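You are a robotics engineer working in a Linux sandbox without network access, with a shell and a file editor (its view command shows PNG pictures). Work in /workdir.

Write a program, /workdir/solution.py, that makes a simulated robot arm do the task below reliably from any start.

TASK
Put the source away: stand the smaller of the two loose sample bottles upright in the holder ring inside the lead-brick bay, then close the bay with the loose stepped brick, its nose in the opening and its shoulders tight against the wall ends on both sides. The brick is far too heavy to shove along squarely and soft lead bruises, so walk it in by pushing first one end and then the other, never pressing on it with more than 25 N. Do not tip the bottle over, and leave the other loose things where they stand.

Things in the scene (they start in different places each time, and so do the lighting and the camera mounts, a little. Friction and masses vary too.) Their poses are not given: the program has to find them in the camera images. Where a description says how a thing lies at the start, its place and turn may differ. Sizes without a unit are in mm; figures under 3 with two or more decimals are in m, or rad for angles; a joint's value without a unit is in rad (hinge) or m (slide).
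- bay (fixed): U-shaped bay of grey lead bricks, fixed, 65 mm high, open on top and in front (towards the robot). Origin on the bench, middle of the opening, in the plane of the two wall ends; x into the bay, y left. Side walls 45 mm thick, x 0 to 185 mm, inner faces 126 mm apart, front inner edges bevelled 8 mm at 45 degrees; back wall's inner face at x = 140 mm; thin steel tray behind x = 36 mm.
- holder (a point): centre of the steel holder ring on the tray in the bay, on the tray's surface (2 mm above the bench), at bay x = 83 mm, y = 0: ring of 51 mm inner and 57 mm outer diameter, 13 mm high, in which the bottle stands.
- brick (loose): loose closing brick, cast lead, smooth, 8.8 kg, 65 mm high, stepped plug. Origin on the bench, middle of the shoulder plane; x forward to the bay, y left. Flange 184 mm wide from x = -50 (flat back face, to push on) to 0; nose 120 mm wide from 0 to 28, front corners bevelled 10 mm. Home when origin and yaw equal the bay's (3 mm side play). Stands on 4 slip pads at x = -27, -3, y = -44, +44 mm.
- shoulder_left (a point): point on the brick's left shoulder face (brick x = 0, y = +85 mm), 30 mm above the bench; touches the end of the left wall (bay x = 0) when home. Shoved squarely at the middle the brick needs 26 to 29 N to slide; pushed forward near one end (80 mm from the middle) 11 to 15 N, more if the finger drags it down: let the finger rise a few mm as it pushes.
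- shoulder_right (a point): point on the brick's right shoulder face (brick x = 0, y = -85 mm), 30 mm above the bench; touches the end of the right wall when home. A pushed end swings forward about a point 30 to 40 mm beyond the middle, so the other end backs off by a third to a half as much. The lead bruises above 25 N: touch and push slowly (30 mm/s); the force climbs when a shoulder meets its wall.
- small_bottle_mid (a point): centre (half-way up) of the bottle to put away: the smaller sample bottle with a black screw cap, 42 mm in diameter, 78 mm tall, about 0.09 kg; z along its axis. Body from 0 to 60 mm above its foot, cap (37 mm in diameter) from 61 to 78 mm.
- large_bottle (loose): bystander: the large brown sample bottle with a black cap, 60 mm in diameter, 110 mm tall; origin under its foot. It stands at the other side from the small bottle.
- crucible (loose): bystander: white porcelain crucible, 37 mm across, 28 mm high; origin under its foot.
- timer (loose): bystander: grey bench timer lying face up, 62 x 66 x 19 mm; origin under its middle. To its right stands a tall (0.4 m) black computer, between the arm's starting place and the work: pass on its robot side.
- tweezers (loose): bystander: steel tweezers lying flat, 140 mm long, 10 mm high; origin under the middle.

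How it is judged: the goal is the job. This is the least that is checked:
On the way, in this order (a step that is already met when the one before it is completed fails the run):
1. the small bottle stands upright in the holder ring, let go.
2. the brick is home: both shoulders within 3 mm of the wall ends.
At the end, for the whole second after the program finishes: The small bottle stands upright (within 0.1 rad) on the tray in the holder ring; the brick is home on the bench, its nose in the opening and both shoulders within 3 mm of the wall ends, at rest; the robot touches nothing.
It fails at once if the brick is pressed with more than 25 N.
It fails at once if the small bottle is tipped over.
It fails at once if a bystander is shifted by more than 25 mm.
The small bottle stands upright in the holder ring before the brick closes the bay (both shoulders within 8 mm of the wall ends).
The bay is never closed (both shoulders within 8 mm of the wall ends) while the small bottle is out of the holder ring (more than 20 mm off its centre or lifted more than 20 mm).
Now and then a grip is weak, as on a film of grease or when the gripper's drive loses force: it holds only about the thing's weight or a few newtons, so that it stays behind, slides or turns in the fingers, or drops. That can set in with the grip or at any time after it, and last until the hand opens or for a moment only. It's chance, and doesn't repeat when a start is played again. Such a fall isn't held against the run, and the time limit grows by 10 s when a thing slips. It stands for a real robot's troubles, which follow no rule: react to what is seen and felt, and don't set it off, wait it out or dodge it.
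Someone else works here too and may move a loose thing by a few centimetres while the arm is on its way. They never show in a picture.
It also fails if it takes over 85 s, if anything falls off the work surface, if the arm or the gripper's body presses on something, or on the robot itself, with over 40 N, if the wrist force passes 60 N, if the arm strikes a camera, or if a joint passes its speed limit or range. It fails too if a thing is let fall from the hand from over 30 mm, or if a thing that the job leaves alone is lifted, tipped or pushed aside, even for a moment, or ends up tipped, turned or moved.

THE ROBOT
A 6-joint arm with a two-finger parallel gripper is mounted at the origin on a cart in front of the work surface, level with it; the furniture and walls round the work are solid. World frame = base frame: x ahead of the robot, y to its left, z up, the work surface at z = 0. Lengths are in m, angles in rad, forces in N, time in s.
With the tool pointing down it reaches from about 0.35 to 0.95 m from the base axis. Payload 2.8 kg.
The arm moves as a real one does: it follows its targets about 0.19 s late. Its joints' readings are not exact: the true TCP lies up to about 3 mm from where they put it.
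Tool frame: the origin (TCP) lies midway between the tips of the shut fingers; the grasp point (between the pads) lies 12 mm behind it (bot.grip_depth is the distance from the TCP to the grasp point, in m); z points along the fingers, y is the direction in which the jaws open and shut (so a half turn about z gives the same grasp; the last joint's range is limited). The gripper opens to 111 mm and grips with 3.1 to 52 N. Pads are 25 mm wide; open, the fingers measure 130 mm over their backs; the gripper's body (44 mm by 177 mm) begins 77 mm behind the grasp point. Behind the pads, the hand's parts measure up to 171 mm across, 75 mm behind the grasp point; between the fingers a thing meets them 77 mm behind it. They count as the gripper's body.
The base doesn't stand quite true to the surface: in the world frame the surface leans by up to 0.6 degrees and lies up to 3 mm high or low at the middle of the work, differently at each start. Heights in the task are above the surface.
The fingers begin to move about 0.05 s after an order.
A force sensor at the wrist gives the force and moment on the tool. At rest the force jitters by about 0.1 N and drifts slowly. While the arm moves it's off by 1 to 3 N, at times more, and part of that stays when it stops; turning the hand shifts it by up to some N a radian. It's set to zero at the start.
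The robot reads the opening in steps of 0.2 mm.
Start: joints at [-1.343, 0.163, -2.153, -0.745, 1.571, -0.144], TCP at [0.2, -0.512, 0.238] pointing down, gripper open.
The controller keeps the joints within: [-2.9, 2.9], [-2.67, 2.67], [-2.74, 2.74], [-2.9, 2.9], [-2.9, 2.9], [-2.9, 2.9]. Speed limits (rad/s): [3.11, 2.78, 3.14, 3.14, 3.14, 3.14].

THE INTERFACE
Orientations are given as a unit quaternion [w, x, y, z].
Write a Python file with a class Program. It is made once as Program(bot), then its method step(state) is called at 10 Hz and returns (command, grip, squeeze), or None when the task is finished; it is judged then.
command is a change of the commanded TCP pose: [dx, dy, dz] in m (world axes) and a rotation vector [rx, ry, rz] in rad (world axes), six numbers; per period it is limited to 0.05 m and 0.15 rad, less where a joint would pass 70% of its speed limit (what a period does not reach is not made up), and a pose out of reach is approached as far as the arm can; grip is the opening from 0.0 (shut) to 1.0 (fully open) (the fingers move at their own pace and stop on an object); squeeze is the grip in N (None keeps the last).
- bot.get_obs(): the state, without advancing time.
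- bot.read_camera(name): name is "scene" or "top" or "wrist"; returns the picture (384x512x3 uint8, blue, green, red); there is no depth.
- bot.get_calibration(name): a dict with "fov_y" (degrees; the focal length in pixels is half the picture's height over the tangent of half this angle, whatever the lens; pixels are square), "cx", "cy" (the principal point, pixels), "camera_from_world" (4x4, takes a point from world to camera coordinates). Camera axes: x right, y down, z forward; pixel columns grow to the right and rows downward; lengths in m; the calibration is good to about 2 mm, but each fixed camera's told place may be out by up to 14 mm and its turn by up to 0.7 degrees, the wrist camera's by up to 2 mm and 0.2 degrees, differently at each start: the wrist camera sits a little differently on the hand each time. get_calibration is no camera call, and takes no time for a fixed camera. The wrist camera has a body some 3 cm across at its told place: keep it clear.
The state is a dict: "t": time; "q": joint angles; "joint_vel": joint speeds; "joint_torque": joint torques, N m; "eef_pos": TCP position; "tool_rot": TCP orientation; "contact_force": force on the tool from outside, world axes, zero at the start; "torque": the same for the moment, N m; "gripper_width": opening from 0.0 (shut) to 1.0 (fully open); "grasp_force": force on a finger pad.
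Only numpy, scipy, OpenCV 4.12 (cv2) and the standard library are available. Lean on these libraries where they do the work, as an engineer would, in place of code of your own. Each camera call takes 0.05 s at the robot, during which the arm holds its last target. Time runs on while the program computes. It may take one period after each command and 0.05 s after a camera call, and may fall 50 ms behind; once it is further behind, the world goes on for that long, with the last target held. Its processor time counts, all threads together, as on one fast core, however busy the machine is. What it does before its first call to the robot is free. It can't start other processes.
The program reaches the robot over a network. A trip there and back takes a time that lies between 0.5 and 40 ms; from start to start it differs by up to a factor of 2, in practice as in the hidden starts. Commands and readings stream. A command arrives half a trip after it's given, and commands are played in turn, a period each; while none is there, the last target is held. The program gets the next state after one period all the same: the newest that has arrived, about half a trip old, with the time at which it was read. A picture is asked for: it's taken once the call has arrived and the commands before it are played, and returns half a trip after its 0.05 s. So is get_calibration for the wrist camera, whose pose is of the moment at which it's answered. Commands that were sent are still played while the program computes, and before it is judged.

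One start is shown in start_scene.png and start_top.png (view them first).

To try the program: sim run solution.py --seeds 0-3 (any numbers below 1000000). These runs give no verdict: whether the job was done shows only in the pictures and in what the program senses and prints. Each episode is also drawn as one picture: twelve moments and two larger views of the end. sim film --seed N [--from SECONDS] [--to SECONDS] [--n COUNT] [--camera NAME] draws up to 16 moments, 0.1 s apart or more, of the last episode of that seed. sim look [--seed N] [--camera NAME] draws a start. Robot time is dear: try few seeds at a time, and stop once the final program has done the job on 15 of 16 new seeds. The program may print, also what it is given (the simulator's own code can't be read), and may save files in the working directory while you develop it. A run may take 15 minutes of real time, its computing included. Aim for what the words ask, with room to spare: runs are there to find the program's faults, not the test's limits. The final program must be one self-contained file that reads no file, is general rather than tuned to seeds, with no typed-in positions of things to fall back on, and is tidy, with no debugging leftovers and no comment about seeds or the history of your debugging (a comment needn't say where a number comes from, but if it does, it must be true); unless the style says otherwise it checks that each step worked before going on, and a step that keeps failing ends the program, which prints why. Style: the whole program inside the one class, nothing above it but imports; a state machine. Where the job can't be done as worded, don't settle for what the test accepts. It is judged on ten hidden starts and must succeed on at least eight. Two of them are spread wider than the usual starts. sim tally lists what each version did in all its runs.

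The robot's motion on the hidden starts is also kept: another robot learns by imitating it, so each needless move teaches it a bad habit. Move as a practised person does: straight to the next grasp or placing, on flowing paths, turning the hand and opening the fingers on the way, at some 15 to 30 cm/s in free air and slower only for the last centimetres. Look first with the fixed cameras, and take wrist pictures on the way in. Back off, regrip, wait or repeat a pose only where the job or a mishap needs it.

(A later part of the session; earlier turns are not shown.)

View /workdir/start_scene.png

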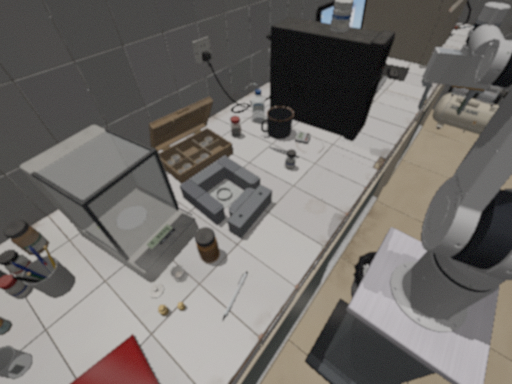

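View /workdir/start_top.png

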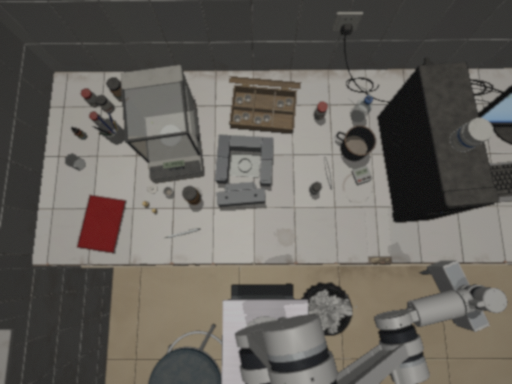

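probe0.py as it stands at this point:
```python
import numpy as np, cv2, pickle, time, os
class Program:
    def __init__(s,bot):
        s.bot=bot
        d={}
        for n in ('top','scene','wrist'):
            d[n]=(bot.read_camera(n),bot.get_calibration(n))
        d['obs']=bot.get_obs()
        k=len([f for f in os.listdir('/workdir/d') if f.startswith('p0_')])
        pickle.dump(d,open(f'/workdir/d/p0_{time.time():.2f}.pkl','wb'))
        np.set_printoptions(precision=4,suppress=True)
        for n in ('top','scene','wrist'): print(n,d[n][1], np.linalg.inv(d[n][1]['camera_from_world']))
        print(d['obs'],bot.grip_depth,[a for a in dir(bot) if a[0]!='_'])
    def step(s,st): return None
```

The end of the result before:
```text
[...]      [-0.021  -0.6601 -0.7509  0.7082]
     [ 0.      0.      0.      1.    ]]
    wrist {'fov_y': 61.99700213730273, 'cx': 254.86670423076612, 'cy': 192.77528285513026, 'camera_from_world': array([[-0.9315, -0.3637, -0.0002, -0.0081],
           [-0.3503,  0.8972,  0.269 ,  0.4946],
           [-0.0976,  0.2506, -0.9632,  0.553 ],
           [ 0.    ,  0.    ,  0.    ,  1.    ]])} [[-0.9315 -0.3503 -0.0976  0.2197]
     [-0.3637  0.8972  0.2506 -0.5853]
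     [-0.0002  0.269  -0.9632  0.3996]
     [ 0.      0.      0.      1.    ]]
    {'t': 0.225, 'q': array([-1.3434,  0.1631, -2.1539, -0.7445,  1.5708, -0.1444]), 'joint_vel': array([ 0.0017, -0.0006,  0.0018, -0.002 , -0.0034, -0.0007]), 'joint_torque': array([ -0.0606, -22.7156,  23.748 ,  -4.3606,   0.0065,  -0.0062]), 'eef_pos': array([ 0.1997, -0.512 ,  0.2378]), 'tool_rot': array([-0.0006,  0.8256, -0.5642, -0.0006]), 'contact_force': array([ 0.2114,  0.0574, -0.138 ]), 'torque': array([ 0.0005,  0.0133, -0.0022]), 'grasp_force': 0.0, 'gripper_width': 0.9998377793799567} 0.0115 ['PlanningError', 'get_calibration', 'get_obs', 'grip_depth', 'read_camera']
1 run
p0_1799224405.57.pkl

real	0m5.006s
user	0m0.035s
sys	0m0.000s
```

```bash
cd /workdir; sed -i '/print/d;/for n in (.top.,.scene.,.wrist.): $/d' probe0.py; time sim run probe0.py --seeds 1-19 | grep -v peaks | head -30; ls d; cat > v.py <<'E'
import pickle,glob,cv2,numpy as np
D=[pickle.load(open(f,'rb')) for f in sorted(glob.glob('d/p0_*'))]
def ortho(im,cal,z,x0=0.3,x1=0.95,y0=-0.5,y1=0.45,r=0.002):
    X,Y=np.meshgrid(np.arange(x1,x0,-r),np.arange(y1,y0,-r),indexing='ij')
    P=np.stack([X,Y,X*0+z,X*0+1],-1)@cal['camera_from_world'].T
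    f=192/np.tan(np.radians(cal['fov_y']/2))
    return cv2.remap(im,(f*P[...,0]/P[...,2]+cal['cx']).astype('f4'),(f*P[...,1]/P[...,2]+cal['cy']).astype('f4'),cv2.INTER_CUBIC)
if __name__=='__main__':
    o=[ortho(*d['top'],0.065) for d in D]
    cv2.imwrite('m.png',np.vstack([np.hstack(o[i:i+4]) for i in range(0,20,4)]))
    cv2.imwrite('m2.png',np.hstack([ortho(*D[0][n],0.0,0.1,1.1,-0.8,0.6,0.0015) for n in('top','scene')]))
E
python3 v.py
```

View /workdir/m.png

View /workdir/m2.png

```text
seed 1: ran (1.53 s)
seed 2: ran (1.56 s)
seed 3: ran (1.52 s)
seed 4: ran (1.53 s)
seed 5: ran (1.55 s)
seed 6: ran (1.51 s)
seed 7: ran (1.52 s)
seed 8: ran (1.52 s)
seed 9: ran (1.52 s)
seed 10: ran (1.54 s)
seed 11: ran (1.52 s)
seed 12: ran (1.52 s)
seed 13: ran (1.53 s)
seed 14: ran (1.54 s)
seed 15: ran (1.54 s)
seed 16: ran (1.51 s)
seed 17: ran (1.55 s)
seed 18: ran (1.53 s)
seed 19: ran (1.52 s)
19 run
p0_1799224405.57.pkl
p0_1799224461.87.pkl
p0_1799224461.91.pkl
p0_1799224461.93.pkl
p0_1799224462.33.pkl
p0_1799224467.46.pkl
p0_1799224468.39.pkl
p0_1799224469.91.pkl
p0_1799224470.15.pkl
p0_1799224473.61.pkl
p0_1799224474.04.pkl
p0_1799224476.42.pkl
p0_1799224476.43.pkl
p0_1799224479.58.pkl
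p0_1799224479.69.pkl
p0_1799224482.81.pkl
p0_1799224483.33.pkl
p0_1799224485.23.pkl
p0_1799224485.52.pkl
p0_1799224487.14.pkl

real	0m33.318s
user	0m0.045s
sys	0m0.029s
```

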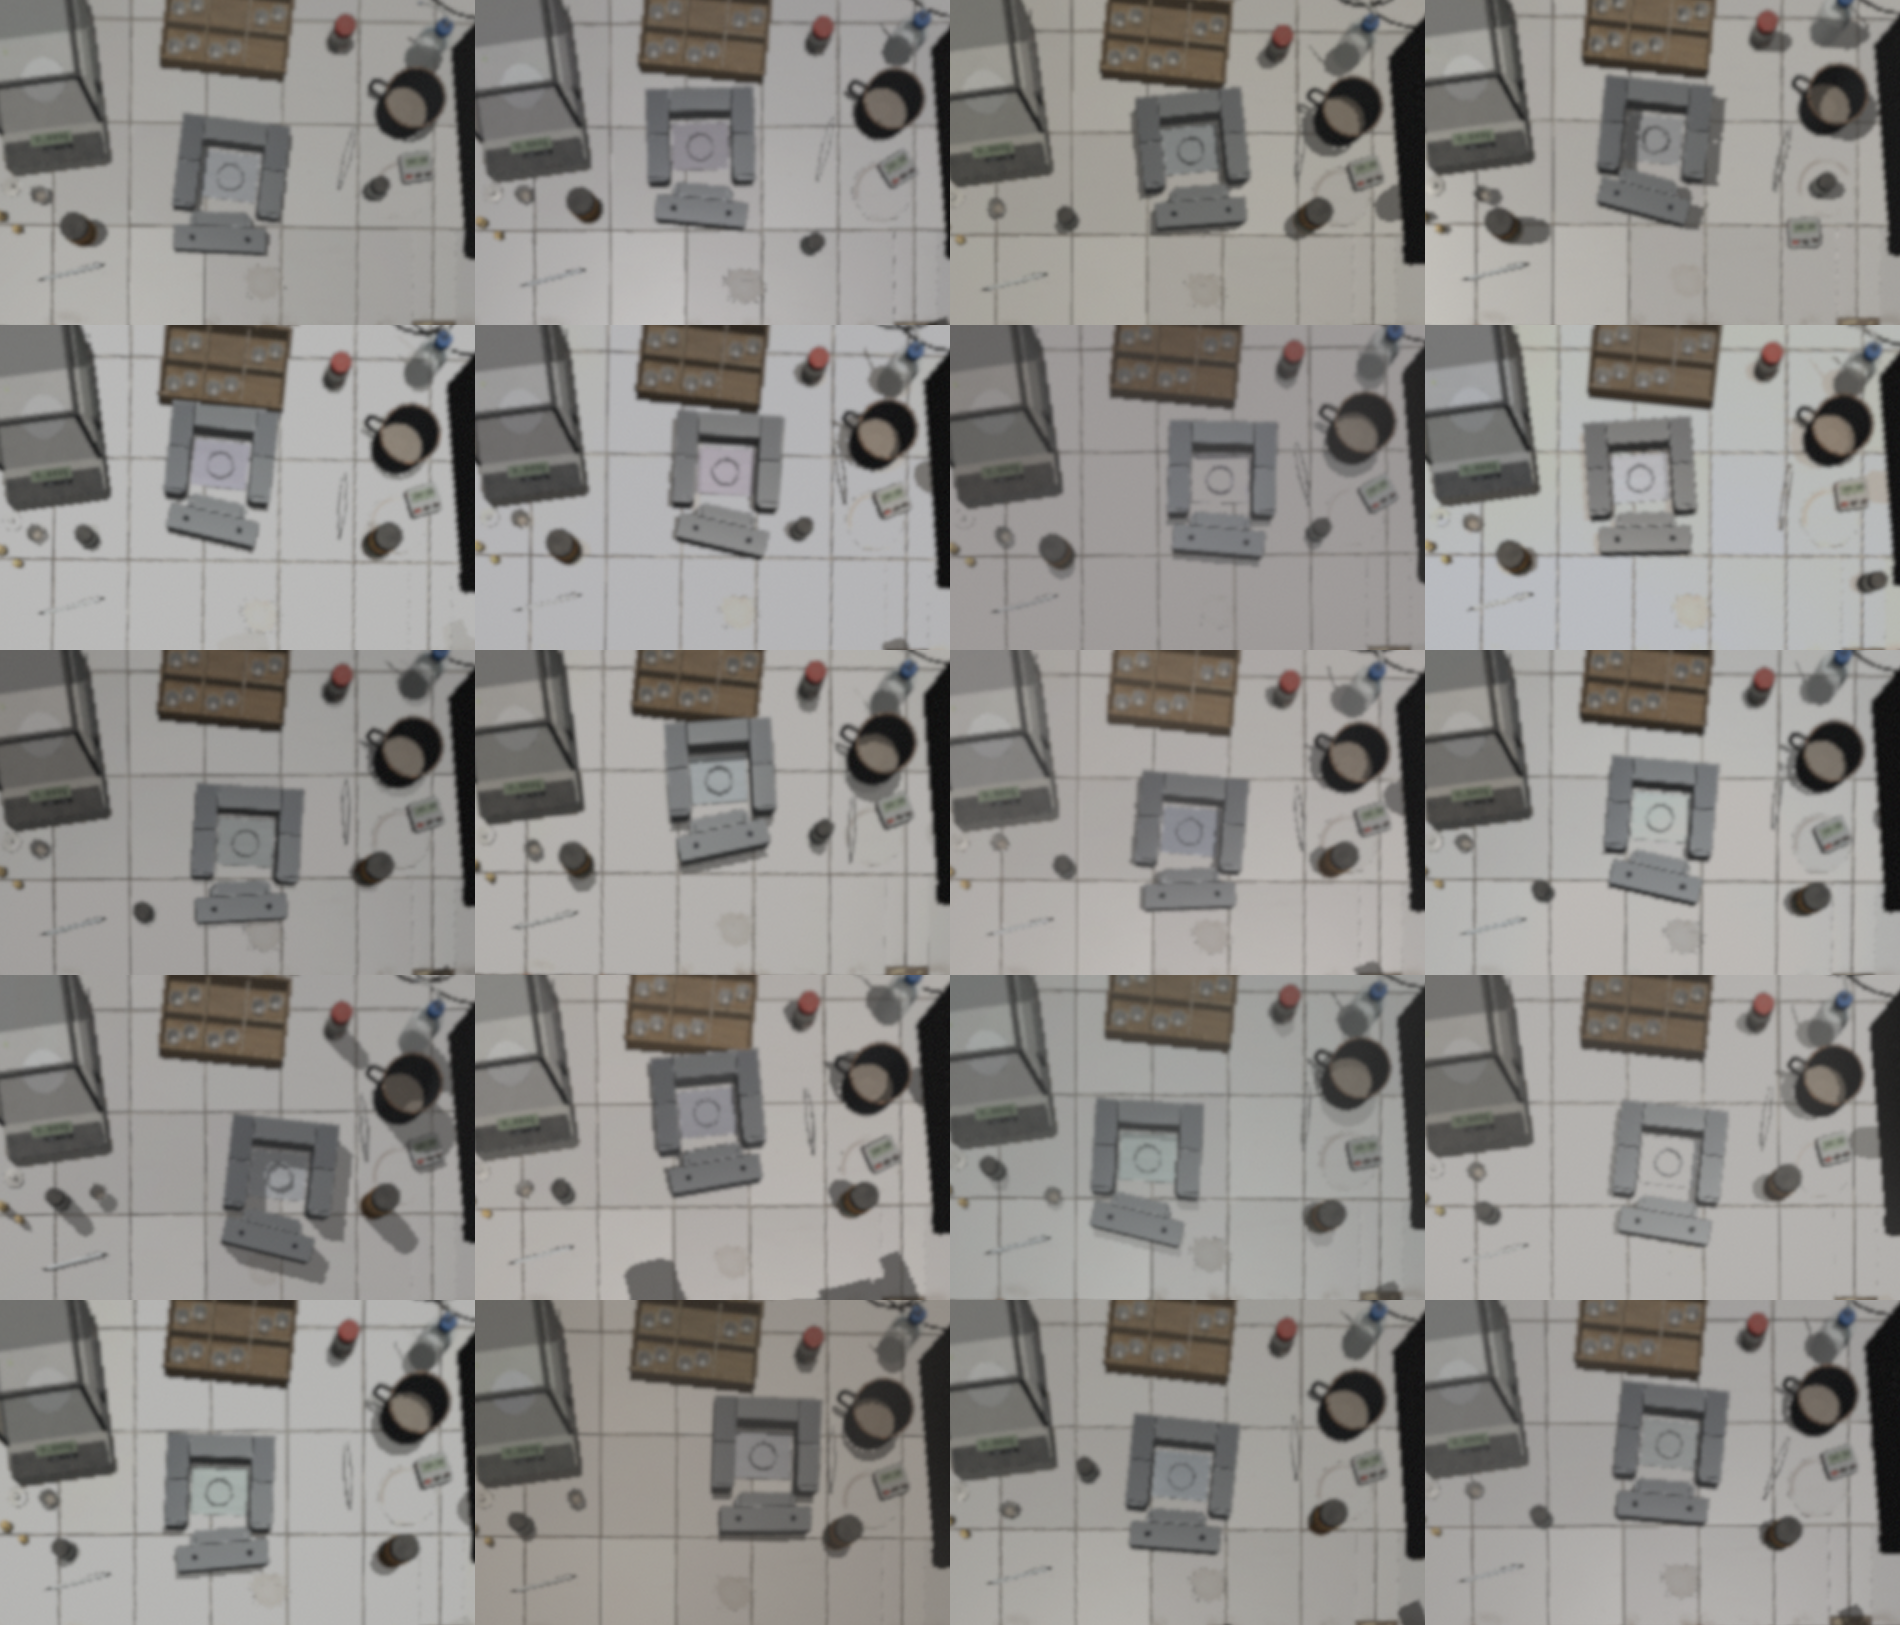

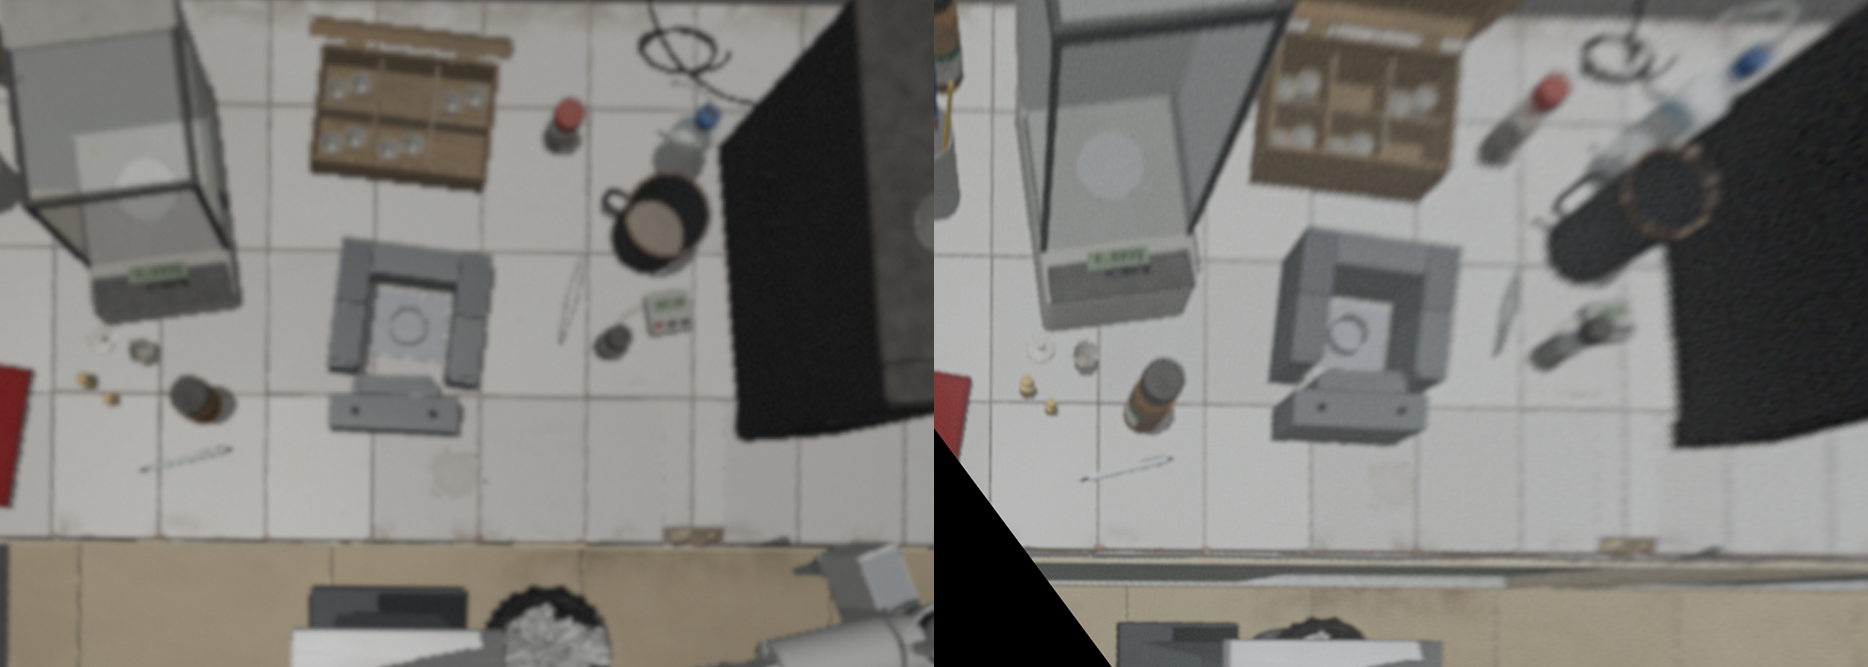

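```bash
cd /workdir; cat > probe1.py <<'E'
import numpy as np, cv2, pickle, time, os
from scipy.spatial.transform import Rotation as R
class Program:
    def __init__(s,bot):
        s.bot=bot; s.log=[]; s.pics=[]
        o=bot.get_obs(); s.p=o['eef_pos'].copy(); s.R=R.from_quat(o['tool_rot'],scalar_first=True)
        s.g=s.run(); 
    def pic(s,n='wrist'):
        t0=s.bot.get_obs(); im=s.bot.read_camera(n); t1=s.bot.get_obs(); c=s.bot.get_calibration(n); t2=s.bot.get_obs()
        s.pics.append((n,im,c,t0,t1,t2))
    def go(s,p,yaw,T,grip=1,pics=False):
        p0=s.p.copy(); R1=R.from_euler('z',yaw)*R.from_euler('x',np.pi); rv=(R1*s.R.inv()).as_rotvec(); n=int(T*10); a0=0
        for i in range(1,n+1):
            u=i/n; a=u*u*(3-2*u); d=(np.array(p)-p0)*(a-a0); s.p=s.p+d
            yield np.r_[d,rv*(a-a0)],grip,20
            a0=a
            if pics and i%3==0: s.pic()
        s.R=R1
    def wait(s,n,grip=1):
        for i in range(n): yield np.zeros(6),grip,20
    def run(s):
        yield from s.go([0.36,-0.3,0.2],0,1.6)
        yield from s.go([0.55,-0.28,0.15],0,1.3,0.7,pics=True)
        yield from s.wait(5,.7); s.pic(); s.pic('scene')
        yield from s.go([0.55,-0.0,0.15],0,1.6,0.7,pics=True)
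        yield from s.wait(5,.7); s.pic()
        yield from s.go([0.40,0.06,0.10],0,1.3,0)
        yield from s.go([0.40,0.06,0.03],0,0.8,0)
        yield from s.wait(5,0); s.pic(); s.pic('scene'); s.pic('top')
    def step(s,st):
        s.log.append((st,s.p.copy()))
        c=next(s.g,None)
        if c is None: pickle.dump((s.log,s.pics),open('/workdir/d/p1.pkl','wb'))
        return c
E
sim run probe1.py --seeds 0; python3 -c "
import pickle,cv2,numpy as np
np.set_printoptions(precision=4,suppress=True,linewidth=160)
L,P=pickle.load(open('d/p1.pkl','rb'))
for st,p in L: print(round(st['t'],3),p,st['eef_pos'],st['contact_force'].round(1),round(st['gripper_width'],2))
for n,im,c,a,b,d in P: print(n,a['t'],b['t'],d['t'],np.linalg.inv(c['camera_from_world'])[:3,3],a['eef_pos'],b['eef_pos'],d['eef_pos'])
I=[p[1] for p in P]; I+=[I[0]*0]*(16-len(I))
cv2.imwrite('m.png',np.vstack([np.hstack(I[i:i+4]) for i in range(0,16,4)]))
"
```

View /workdir/m.png

```text
seed 0: ran (10.7 s)
  peaks (forces smoothed over 0.04 s; joint_speed as a share of its limit): {'wrist_N': 0.94, 'joint_speed': 0.26}
seed 0 drawn, picture: /workdir/pics/film_21_0.png
1 run
0.0 [ 0.1997 -0.512   0.2379] [ 0.1997 -0.512   0.2379] [0. 0. 0.] 1.0
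0.092 [ 0.2015 -0.5096  0.2374] [ 0.1997 -0.5119  0.2378] [-0.1 -0.1  0.2] 1.0
0.192 [ 0.2066 -0.5029  0.2362] [ 0.1997 -0.512   0.2379] [-0.1  0.4  0.2] 1.0
0.292 [ 0.2145 -0.4924  0.2344] [ 0.2015 -0.5102  0.2372] [-0.1 -1.2 -0.3] 1.0
0.392 [ 0.2247 -0.4789  0.232 ] [ 0.2071 -0.5025  0.2352] [-2.2 -0.4  1.2] 1.0
0.492 [ 0.2369 -0.4628  0.2291] [ 0.2154 -0.4918  0.2338] [0.1 0.4 0.6] 1.0
0.592 [ 0.2504 -0.4449  0.2259] [ 0.2257 -0.4786  0.2318] [-2.6  0.3 -1.2] 1.0
0.692 [ 0.2649 -0.4258  0.2225] [ 0.2378 -0.4629  0.2291] [-2.   0.6 -0.1] 1.0
0.792 [ 0.2798 -0.406   0.2189] [ 0.2513 -0.4454  0.2261] [-1.6  0.7 -1.3] 1.0
0.892 [ 0.2948 -0.3862  0.2154] [ 0.2657 -0.4266  0.2228] [-1.3 -1.5 -1.9] 1.0
0.992 [ 0.3093 -0.3671  0.212 ] [ 0.2805 -0.4073  0.2195] [-0.7  0.7 -0.9] 1.0
1.092 [ 0.3228 -0.3492  0.2088] [ 0.2953 -0.3879  0.2161] [-0.8  0.1  0. ] 1.0
1.192 [ 0.335  -0.3331  0.2059] [ 0.3095 -0.3691  0.2128] [ 0.1 -0.2 -0.3] 1.0
1.292 [ 0.3452 -0.3196  0.2035] [ 0.3228 -0.3515  0.2096] [-2.1 -0.7 -0.2] 1.0
1.392 [ 0.3531 -0.3091  0.2016] [ 0.3346 -0.3358  0.207 ] [-0.4  1.5 -0.7] 1.0
1.492 [ 0.3582 -0.3024  0.2004] [ 0.3447 -0.3227  0.2056] [0.2 1.  0.1] 1.0
1.592 [ 0.36 -0.3   0.2 ] [ 0.3524 -0.3127  0.2048] [-0.8  1.2  0.6] 1.0
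1.692 [ 0.3632 -0.2997  0.1992] [ 0.3573 -0.3061  0.2044] [-0.6 -0.2 -0.5] 0.99
1.792 [ 0.3721 -0.2987  0.1968] [ 0.3605 -0.3028  0.2033] [-1.4  0.3 -0.2] 0.9
1.892 [ 0.3857 -0.2973  0.1932] [ 0.3637 -0.2991  0.1989] [-0.1  0.3 -0.1] 0.79
2.083 [ 0.4029 -0.2955  0.1887] [ 0.3802 -0.2968  0.1923] [-1.1 -0.4 -0.4] 0.7
2.183 [ 0.4227 -0.2934  0.1835] [ 0.3903 -0.2966  0.1913] [-2.4  0.2 -0.5] 0.7
2.283 [ 0.4441 -0.2912  0.1779] [ 0.4061 -0.296   0.1895] [-0.1  1.1  0.9] 0.7
2.475 [ 0.4659 -0.2888  0.1721] [ 0.4364 -0.2916  0.1782] [-1.3  0.4 -0.9] 0.7
2.575 [ 0.4873 -0.2866  0.1665] [ 0.4498 -0.2908  0.1763] [-1.9 -0.4  0.6] 0.7
2.675 [ 0.5071 -0.2845  0.1613] [ 0.4685 -0.2898  0.1739] [-0.3  0.3 -0.3] 0.7
2.867 [ 0.5243 -0.2827  0.1568] [ 0.5001 -0.2856  0.1626] [-0.5 -0.8 -0.3] 0.7
2.967 [ 0.5379 -0.2813  0.1532] [ 0.5119 -0.285   0.1614] [-0.5  0.4  0.9] 0.7
3.067 [ 0.5468 -0.2803  0.1508] [ 0.5267 -0.2849  0.1608] [-0.3  0.5  0.9] 0.7
3.258 [ 0.55 -0.28  0.15] [ 0.5435 -0.2811  0.1518] [ 0.2  0.1 -0.1] 0.7
3.358 [ 0.55 -0.28  0.15] [ 0.5469 -0.2807  0.1509] [-0.8 -0.8 -0.5] 0.7
3.458 [ 0.55 -0.28  0.15] [ 0.5492 -0.2808  0.1516] [-0.8  0.1  0.2] 0.7
3.558 [ 0.55 -0.28  0.15] [ 0.5499 -0.2807  0.1516] [-0.9 -0.2 -0. ] 0.7
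3.658 [ 0.55 -0.28  0.15] [ 0.5501 -0.2806  0.1514] [-1.  -0.2 -0.3] 0.7
3.758 [ 0.55 -0.28  0.15] [ 0.5501 -0.2806  0.151 ] [-0.9 -0.1 -0.2] 0.7
4.017 [ 0.55   -0.2769  0.15  ] [ 0.5501 -0.2804  0.1507] [-1.2  0.1 -0.2] 0.7
4.117 [ 0.55  -0.268  0.15 ] [ 0.5506 -0.2795  0.1507] [-0.6 -0.9 -0.1] 0.7
4.217 [ 0.55   -0.2542  0.15  ] [ 0.5519 -0.2759  0.1504] [ 0.2 -1.7  1.4] 0.7
4.408 [ 0.55   -0.2363  0.15  ] [ 0.5499 -0.2577  0.147 ] [-1.4  0.7 -0. ] 0.7
4.508 [ 0.55   -0.2151  0.15  ] [ 0.5503 -0.2487  0.149 ] [-0.1 -0.9 -0.5] 0.7
4.608 [ 0.55   -0.1914  0.15  ] [ 0.5502 -0.2328  0.1497] [-0.1 -0.2  0.1] 0.7
4.8 [ 0.55   -0.1661  0.15  ] [ 0.5507 -0.1982  0.1512] [-1.1 -0.6 -0.7] 0.7
4.9 [ 0.55 -0.14  0.15] [ 0.5507 -0.184   0.1509] [ 0.2 -2.   0.6] 0.7
5.0 [ 0.55   -0.1139  0.15  ] [ 0.5503 -0.1629  0.1501] [ 0.7 -1.7 -0.1] 0.7
5.183 [ 0.55   -0.0886  0.15  ] [ 0.5506 -0.1233  0.1508] [-0.8 -2.  -0.9] 0.7
5.283 [ 0.55   -0.0649  0.15  ] [ 0.5506 -0.1075  0.1508] [ 0.4 -1.8 -0.7] 0.7
5.383 [ 0.55   -0.0438  0.15  ] [ 0.5505 -0.0869  0.1504] [-0.9  0.2 -0.4] 0.7
5.575 [ 0.55   -0.0258  0.15  ] [ 0.5504 -0.0512  0.1507] [-1.2  0.2  0.7] 0.7
5.675 [ 0.55  -0.012  0.15 ] [ 0.5504 -0.0397  0.1506] [ 0.3 -0.5  0.8] 0.7
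5.775 [ 0.55   -0.0031  0.15  ] [ 0.5503 -0.026   0.1505] [-0.5 -1.3  0.3] 0.7
5.967 [0.55 0.   0.15] [ 0.5502 -0.0067  0.1505] [ 0.3 -0.1  1.1] 0.7
6.067 [0.55 0.   0.15] [ 0.5502 -0.0032  0.1506] [-0.6  0.5  0.3] 0.7
6.167 [0.55 0.   0.15] [ 0.5502 -0.0014  0.1505] [-1.  -0.1  0.1] 0.7
6.267 [0.55 0.   0.15] [ 0.5501 -0.0008  0.1505] [-0.7 -0.5 -0.3] 0.7
6.367 [0.55 0.   0.15] [ 0.5502 -0.0006  0.1506] [-0.6 -0.3 -0.2] 0.7
6.467 [0.55 0.   0.15] [ 0.5501 -0.0005  0.1505] [-0.6 -0.2 -0.1] 0.7
6.658 [0.5475 0.001  0.1492] [ 0.55   -0.0005  0.1505] [ 0.  -0.1 -0. ] 0.69
6.758 [0.5404 0.0038 0.1468] [ 0.5491 -0.0001  0.1502] [-0.4 -0.3  0.3] 0.6
6.858 [0.5297 0.0081 0.1432] [0.5454 0.0014 0.1489] [ 0.2 -0.6  0.7] 0.49
6.958 [0.5161 0.0135 0.1387] [0.5379 0.0043 0.1463] [-0.8 -0.7  0.5] 0.38
7.058 [0.5005 0.0198 0.1335] [0.5273 0.0087 0.1429] [-0.7 -0.5  0.8] 0.27
7.158 [0.4836 0.0265 0.1279] [0.5142 0.0141 0.1386] [0.4 1.5 2.3] 0.16
7.258 [0.4664 0.0335 0.1221] [0.499  0.0202 0.1336] [-0.7  0.8 -0.6] 0.05
7.358 [0.4495 0.0402 0.1165] [0.4826 0.0268 0.1282] [ 0.2 -0.2  0.9] 0.01
7.458 [0.4339 0.0465 0.1113] [0.4659 0.0335 0.1229] [-0.8  1.5  0. ] 0.0
7.558 [0.4203 0.0519 0.1068] [0.4503 0.04   0.1193] [-0.   0.6 -0.6] 0.0
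7.658 [0.4096 0.0562 0.1032] [0.436  0.046  0.1161] [-1.4 -0.5 -0.1] 0.0
7.758 [0.4025 0.059  0.1008] [0.423  0.0513 0.1117] [-1.2  0.6  0.8] 0.0
7.858 [0.4  0.06 0.1 ] [0.4125 0.0553 0.1078] [0.  0.1 1. ] 0.0
7.958 [0.4   0.06  0.097] [0.4058 0.0579 0.1052] [-1.1  0.2 -0.2] 0.0
8.058 [0.4    0.06   0.0891] [0.4031 0.0591 0.1028] [-0.5  0.3 -0.3] 0.0
8.158 [0.4    0.06   0.0779] [0.4027 0.0594 0.0986] [-1.3 -0.3  0.4] 0.0
8.258 [0.4   0.06  0.065] [0.4027 0.0594 0.0909] [ 0.3 -0.7  0.3] 0.0
8.358 [0.4    0.06   0.0521] [0.4025 0.0595 0.08  ] [-1.  -2.2  0.5] 0.0
8.458 [0.4    0.06   0.0409] [0.402  0.0595 0.067 ] [-1.3 -0.   0.6] 0.0
8.558 [0.4   0.06  0.033] [0.4005 0.0596 0.0537] [-0.5 -1.  -0.1] 0.0
8.658 [0.4  0.06 0.03] [0.3981 0.0597 0.0421] [-0.5 -2.2 -1.4] 0.0
8.758 [0.4  0.06 0.03] [0.3958 0.0598 0.0339] [ 0.9  0.4 -0.3] 0.0
8.858 [0.4  0.06 0.03] [0.3953 0.0598 0.0305] [-1.2 -0.1 -1. ] 0.0
8.958 [0.4  0.06 0.03] [0.3979 0.0597 0.0311] [-0.9 -1.   0. ] 0.0
9.058 [0.4  0.06 0.03] [0.3996 0.0596 0.0318] [-1.3 -0.5 -0. ] 0.0
9.158 [0.4  0.06 0.03] [0.4003 0.0596 0.0321] [-0.6 -0.2  0. ] 0.0
wrist 1.8917 1.9583 1.9833 [ 0.4471 -0.3057  0.357 ] [ 0.3637 -0.2991  0.1989] [ 0.3687 -0.2975  0.196 ] [ 0.3714 -0.2973  0.1953]
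wrist 2.2833 2.35 2.375 [ 0.498  -0.302   0.3468] [ 0.4061 -0.296   0.1895] [ 0.4183 -0.2948  0.1862] [ 0.423  -0.2942  0.1847]
wrist 2.675 2.7417 2.7667 [ 0.5597 -0.2957  0.3314] [ 0.4685 -0.2898  0.1739] [ 0.4817 -0.2885  0.1703] [ 0.4865 -0.2879  0.1688]
wrist 3.0667 3.1333 3.1583 [ 0.6105 -0.2904  0.3193] [ 0.5267 -0.2849  0.1608] [ 0.5346 -0.2835  0.1577] [ 0.5371 -0.2829  0.1564]
wrist 3.7583 3.825 3.8417 [ 0.6251 -0.2884  0.3129] [ 0.5501 -0.2806  0.151 ] [ 0.5501 -0.2805  0.1509] [ 0.5501 -0.2805  0.1508]
scene 3.8417 3.9167 3.9167 [0.1813 0.4604 0.7082] [ 0.5501 -0.2805  0.1508] [ 0.5501 -0.2804  0.1507] [ 0.5501 -0.2804  0.1507]
wrist 4.2167 4.2833 4.3083 [ 0.6266 -0.2754  0.308 ] [ 0.5519 -0.2759  0.1504] [ 0.5508 -0.2695  0.1476] [ 0.5502 -0.2665  0.1466]
wrist 4.6083 4.675 4.7 [ 0.6256 -0.224   0.3121] [ 0.5502 -0.2328  0.1497] [ 0.5503 -0.2193  0.1501] [ 0.5503 -0.2141  0.1502]
wrist 5.0 5.0667 5.0833 [ 0.6257 -0.1507  0.3121] [ 0.5503 -0.1629  0.1501] [ 0.5504 -0.1466  0.1501] [ 0.5504 -0.1425  0.1502]
wrist 5.3833 5.4583 5.475 [ 0.6256 -0.0749  0.3124] [ 0.5505 -0.0869  0.1504] [ 0.5505 -0.0703  0.1504] [ 0.5505 -0.0668  0.1504]
wrist 5.775 5.85 5.8667 [ 0.6254 -0.0224  0.3124] [ 0.5503 -0.026   0.1505] [ 0.5503 -0.0163  0.1505] [ 0.5503 -0.0144  0.1505]
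wrist 6.4667 6.5417 6.5583 [ 0.6252 -0.0085  0.3126] [ 0.5501 -0.0005  0.1505] [ 0.5501 -0.0004  0.1506] [ 0.5501 -0.0004  0.1506]
wrist 9.1583 9.2333 9.25 [0.4751 0.0516 0.1937] [0.4003 0.0596 0.0321] [0.4003 0.0596 0.0317] [0.4003 0.0596 0.0316]
scene 9.25 9.3167 9.3167 [0.1813 0.4604 0.7082] [0.4003 0.0596 0.0316] [0.4001 0.0596 0.0311] [0.4001 0.0596 0.0311]
top 9.3167 9.3917 9.3917 [0.31   0.038  1.3567] [0.4001 0.0596 0.0311] [0.4    0.0596 0.0308] [0.4    0.0596 0.0308]
```

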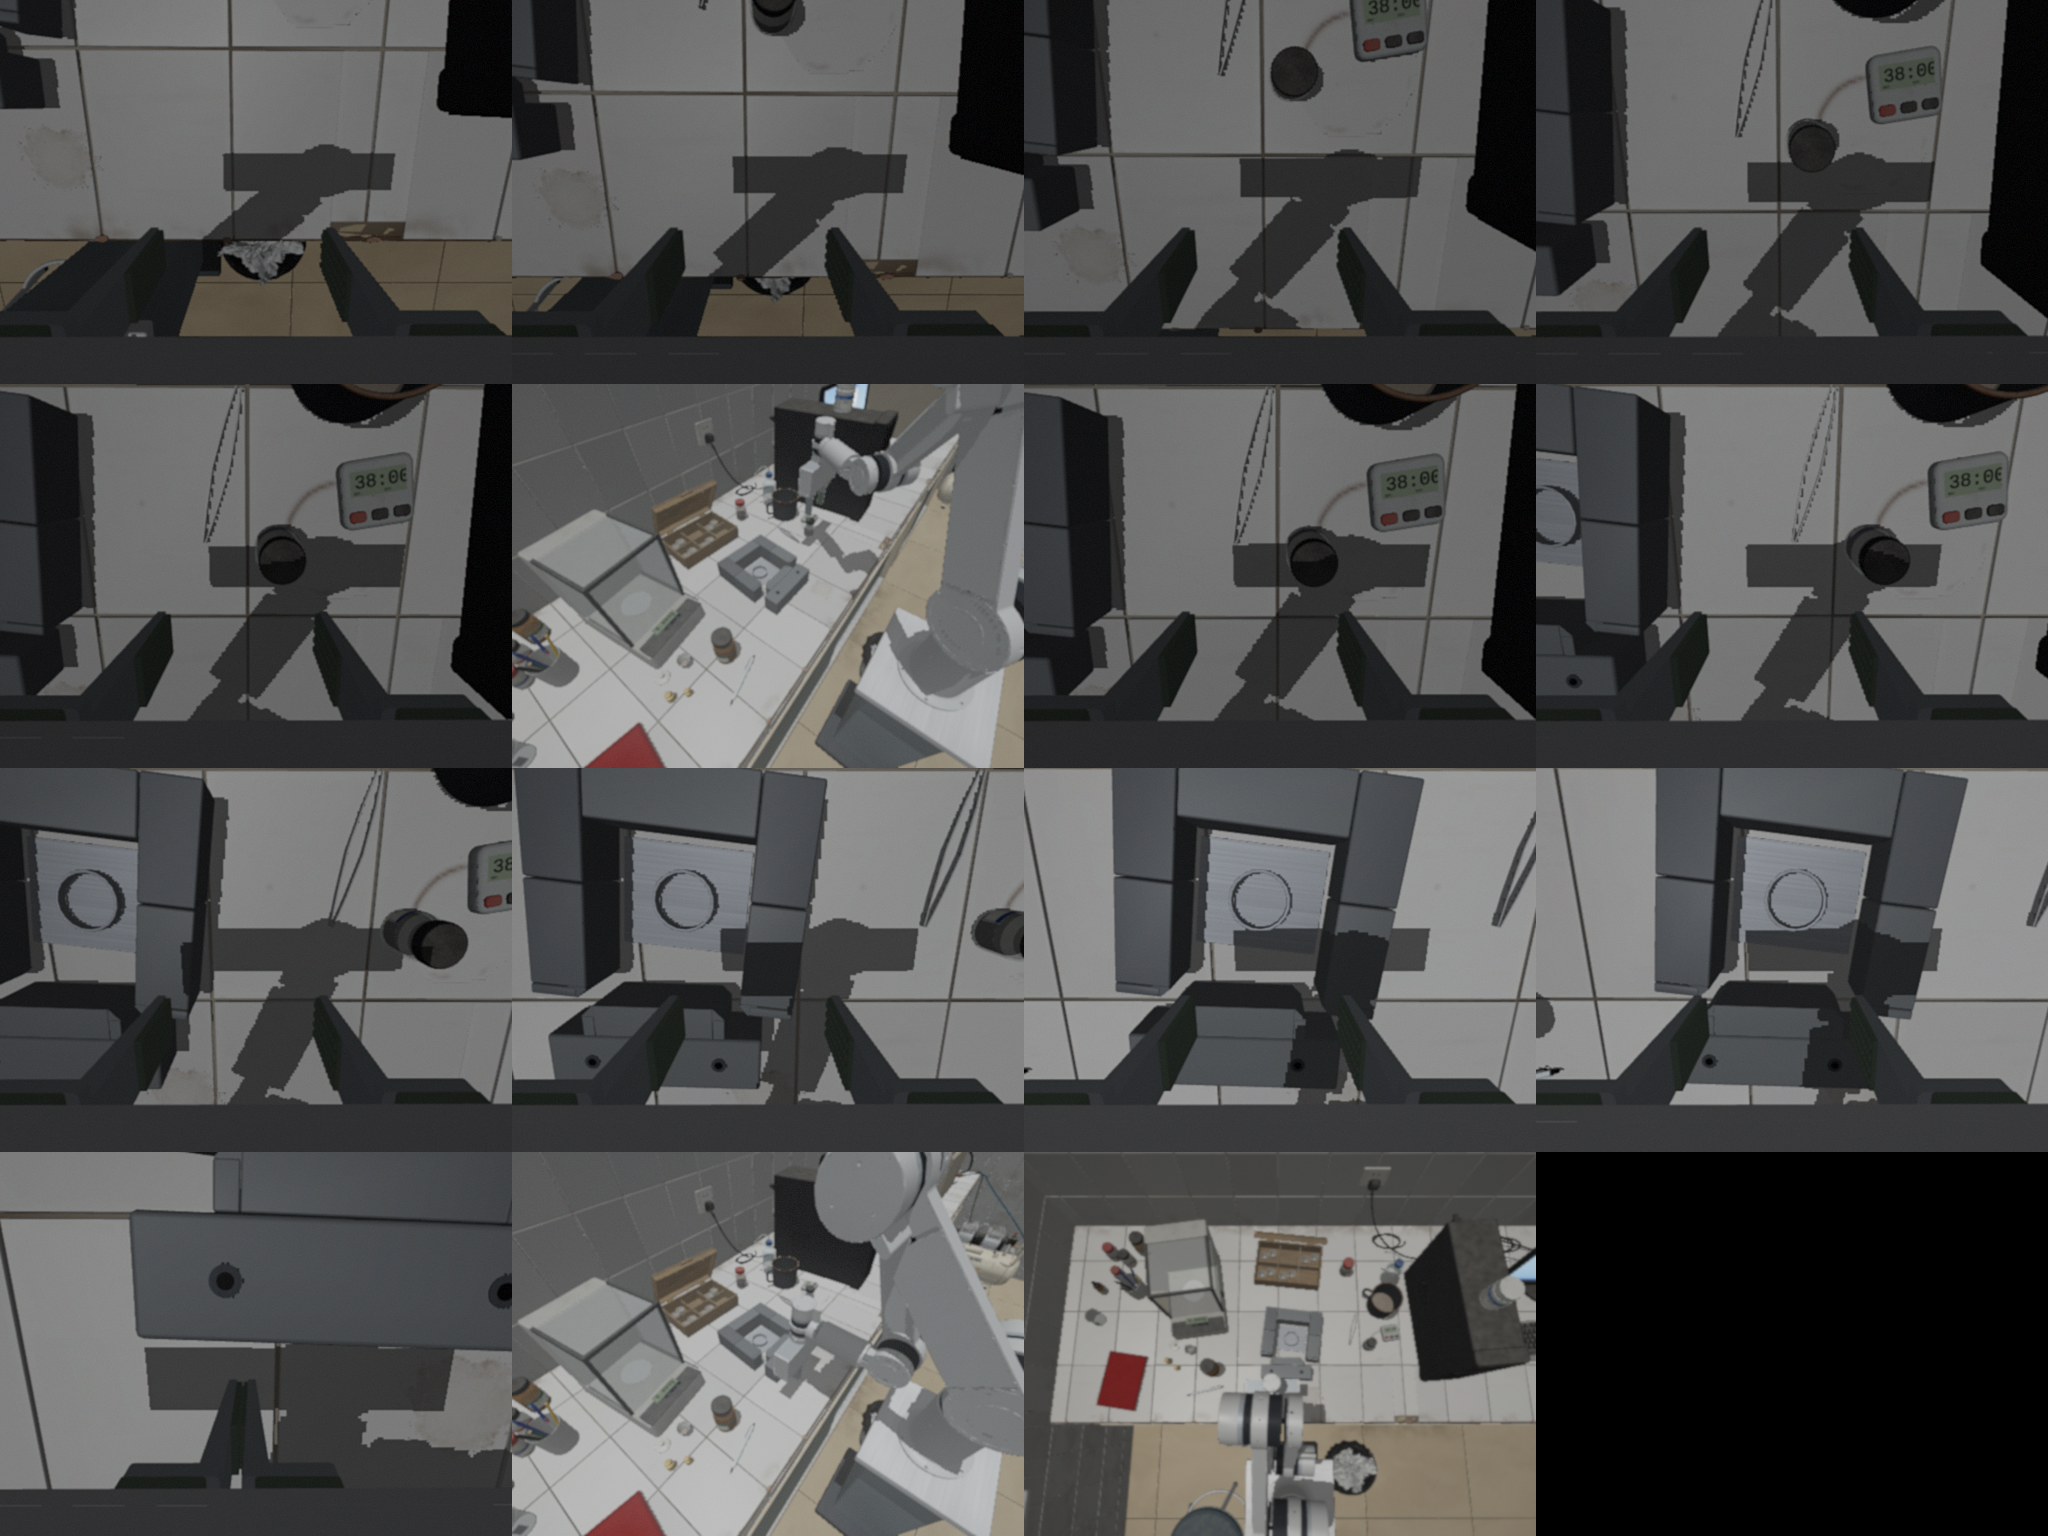

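```bash
cd /workdir; python3 -c "
import pickle,cv2,numpy as np
from v import *
L,P=pickle.load(open('d/p1.pkl','rb'))
g=lambda i:(255*(i/255.)**0.6).astype('u1')
a=[g(ortho(P[k][1],P[k][2],0.065,0.40,0.76,-0.16,0.14,0.0005)) for k in (9,11,12)]
b=[cv2.resize(g(P[k][1][y-50:y+50,x-50:x+50]),(360,360),interpolation=cv2.INTER_CUBIC) for k,x,y in((2,272,72),(3,276,143),(4,281,172),(7,345,172),(8,425,170))]
cv2.imwrite('m.png',np.vstack([np.hstack(a)[:,:1800],np.hstack(b)]))
cv2.imwrite('m2.png',np.vstack([np.hstack([cv2.resize(D[k]['scene'][0][100:330,110:380],None,fx=1.7,fy=1.7,interpolation=cv2.INTER_CUBIC) for k in r]) for r in((0,2,3,7),(8,12,14,16),(17,18,10,6))]))
"
```

View /workdir/m.png

View /workdir/m2.png

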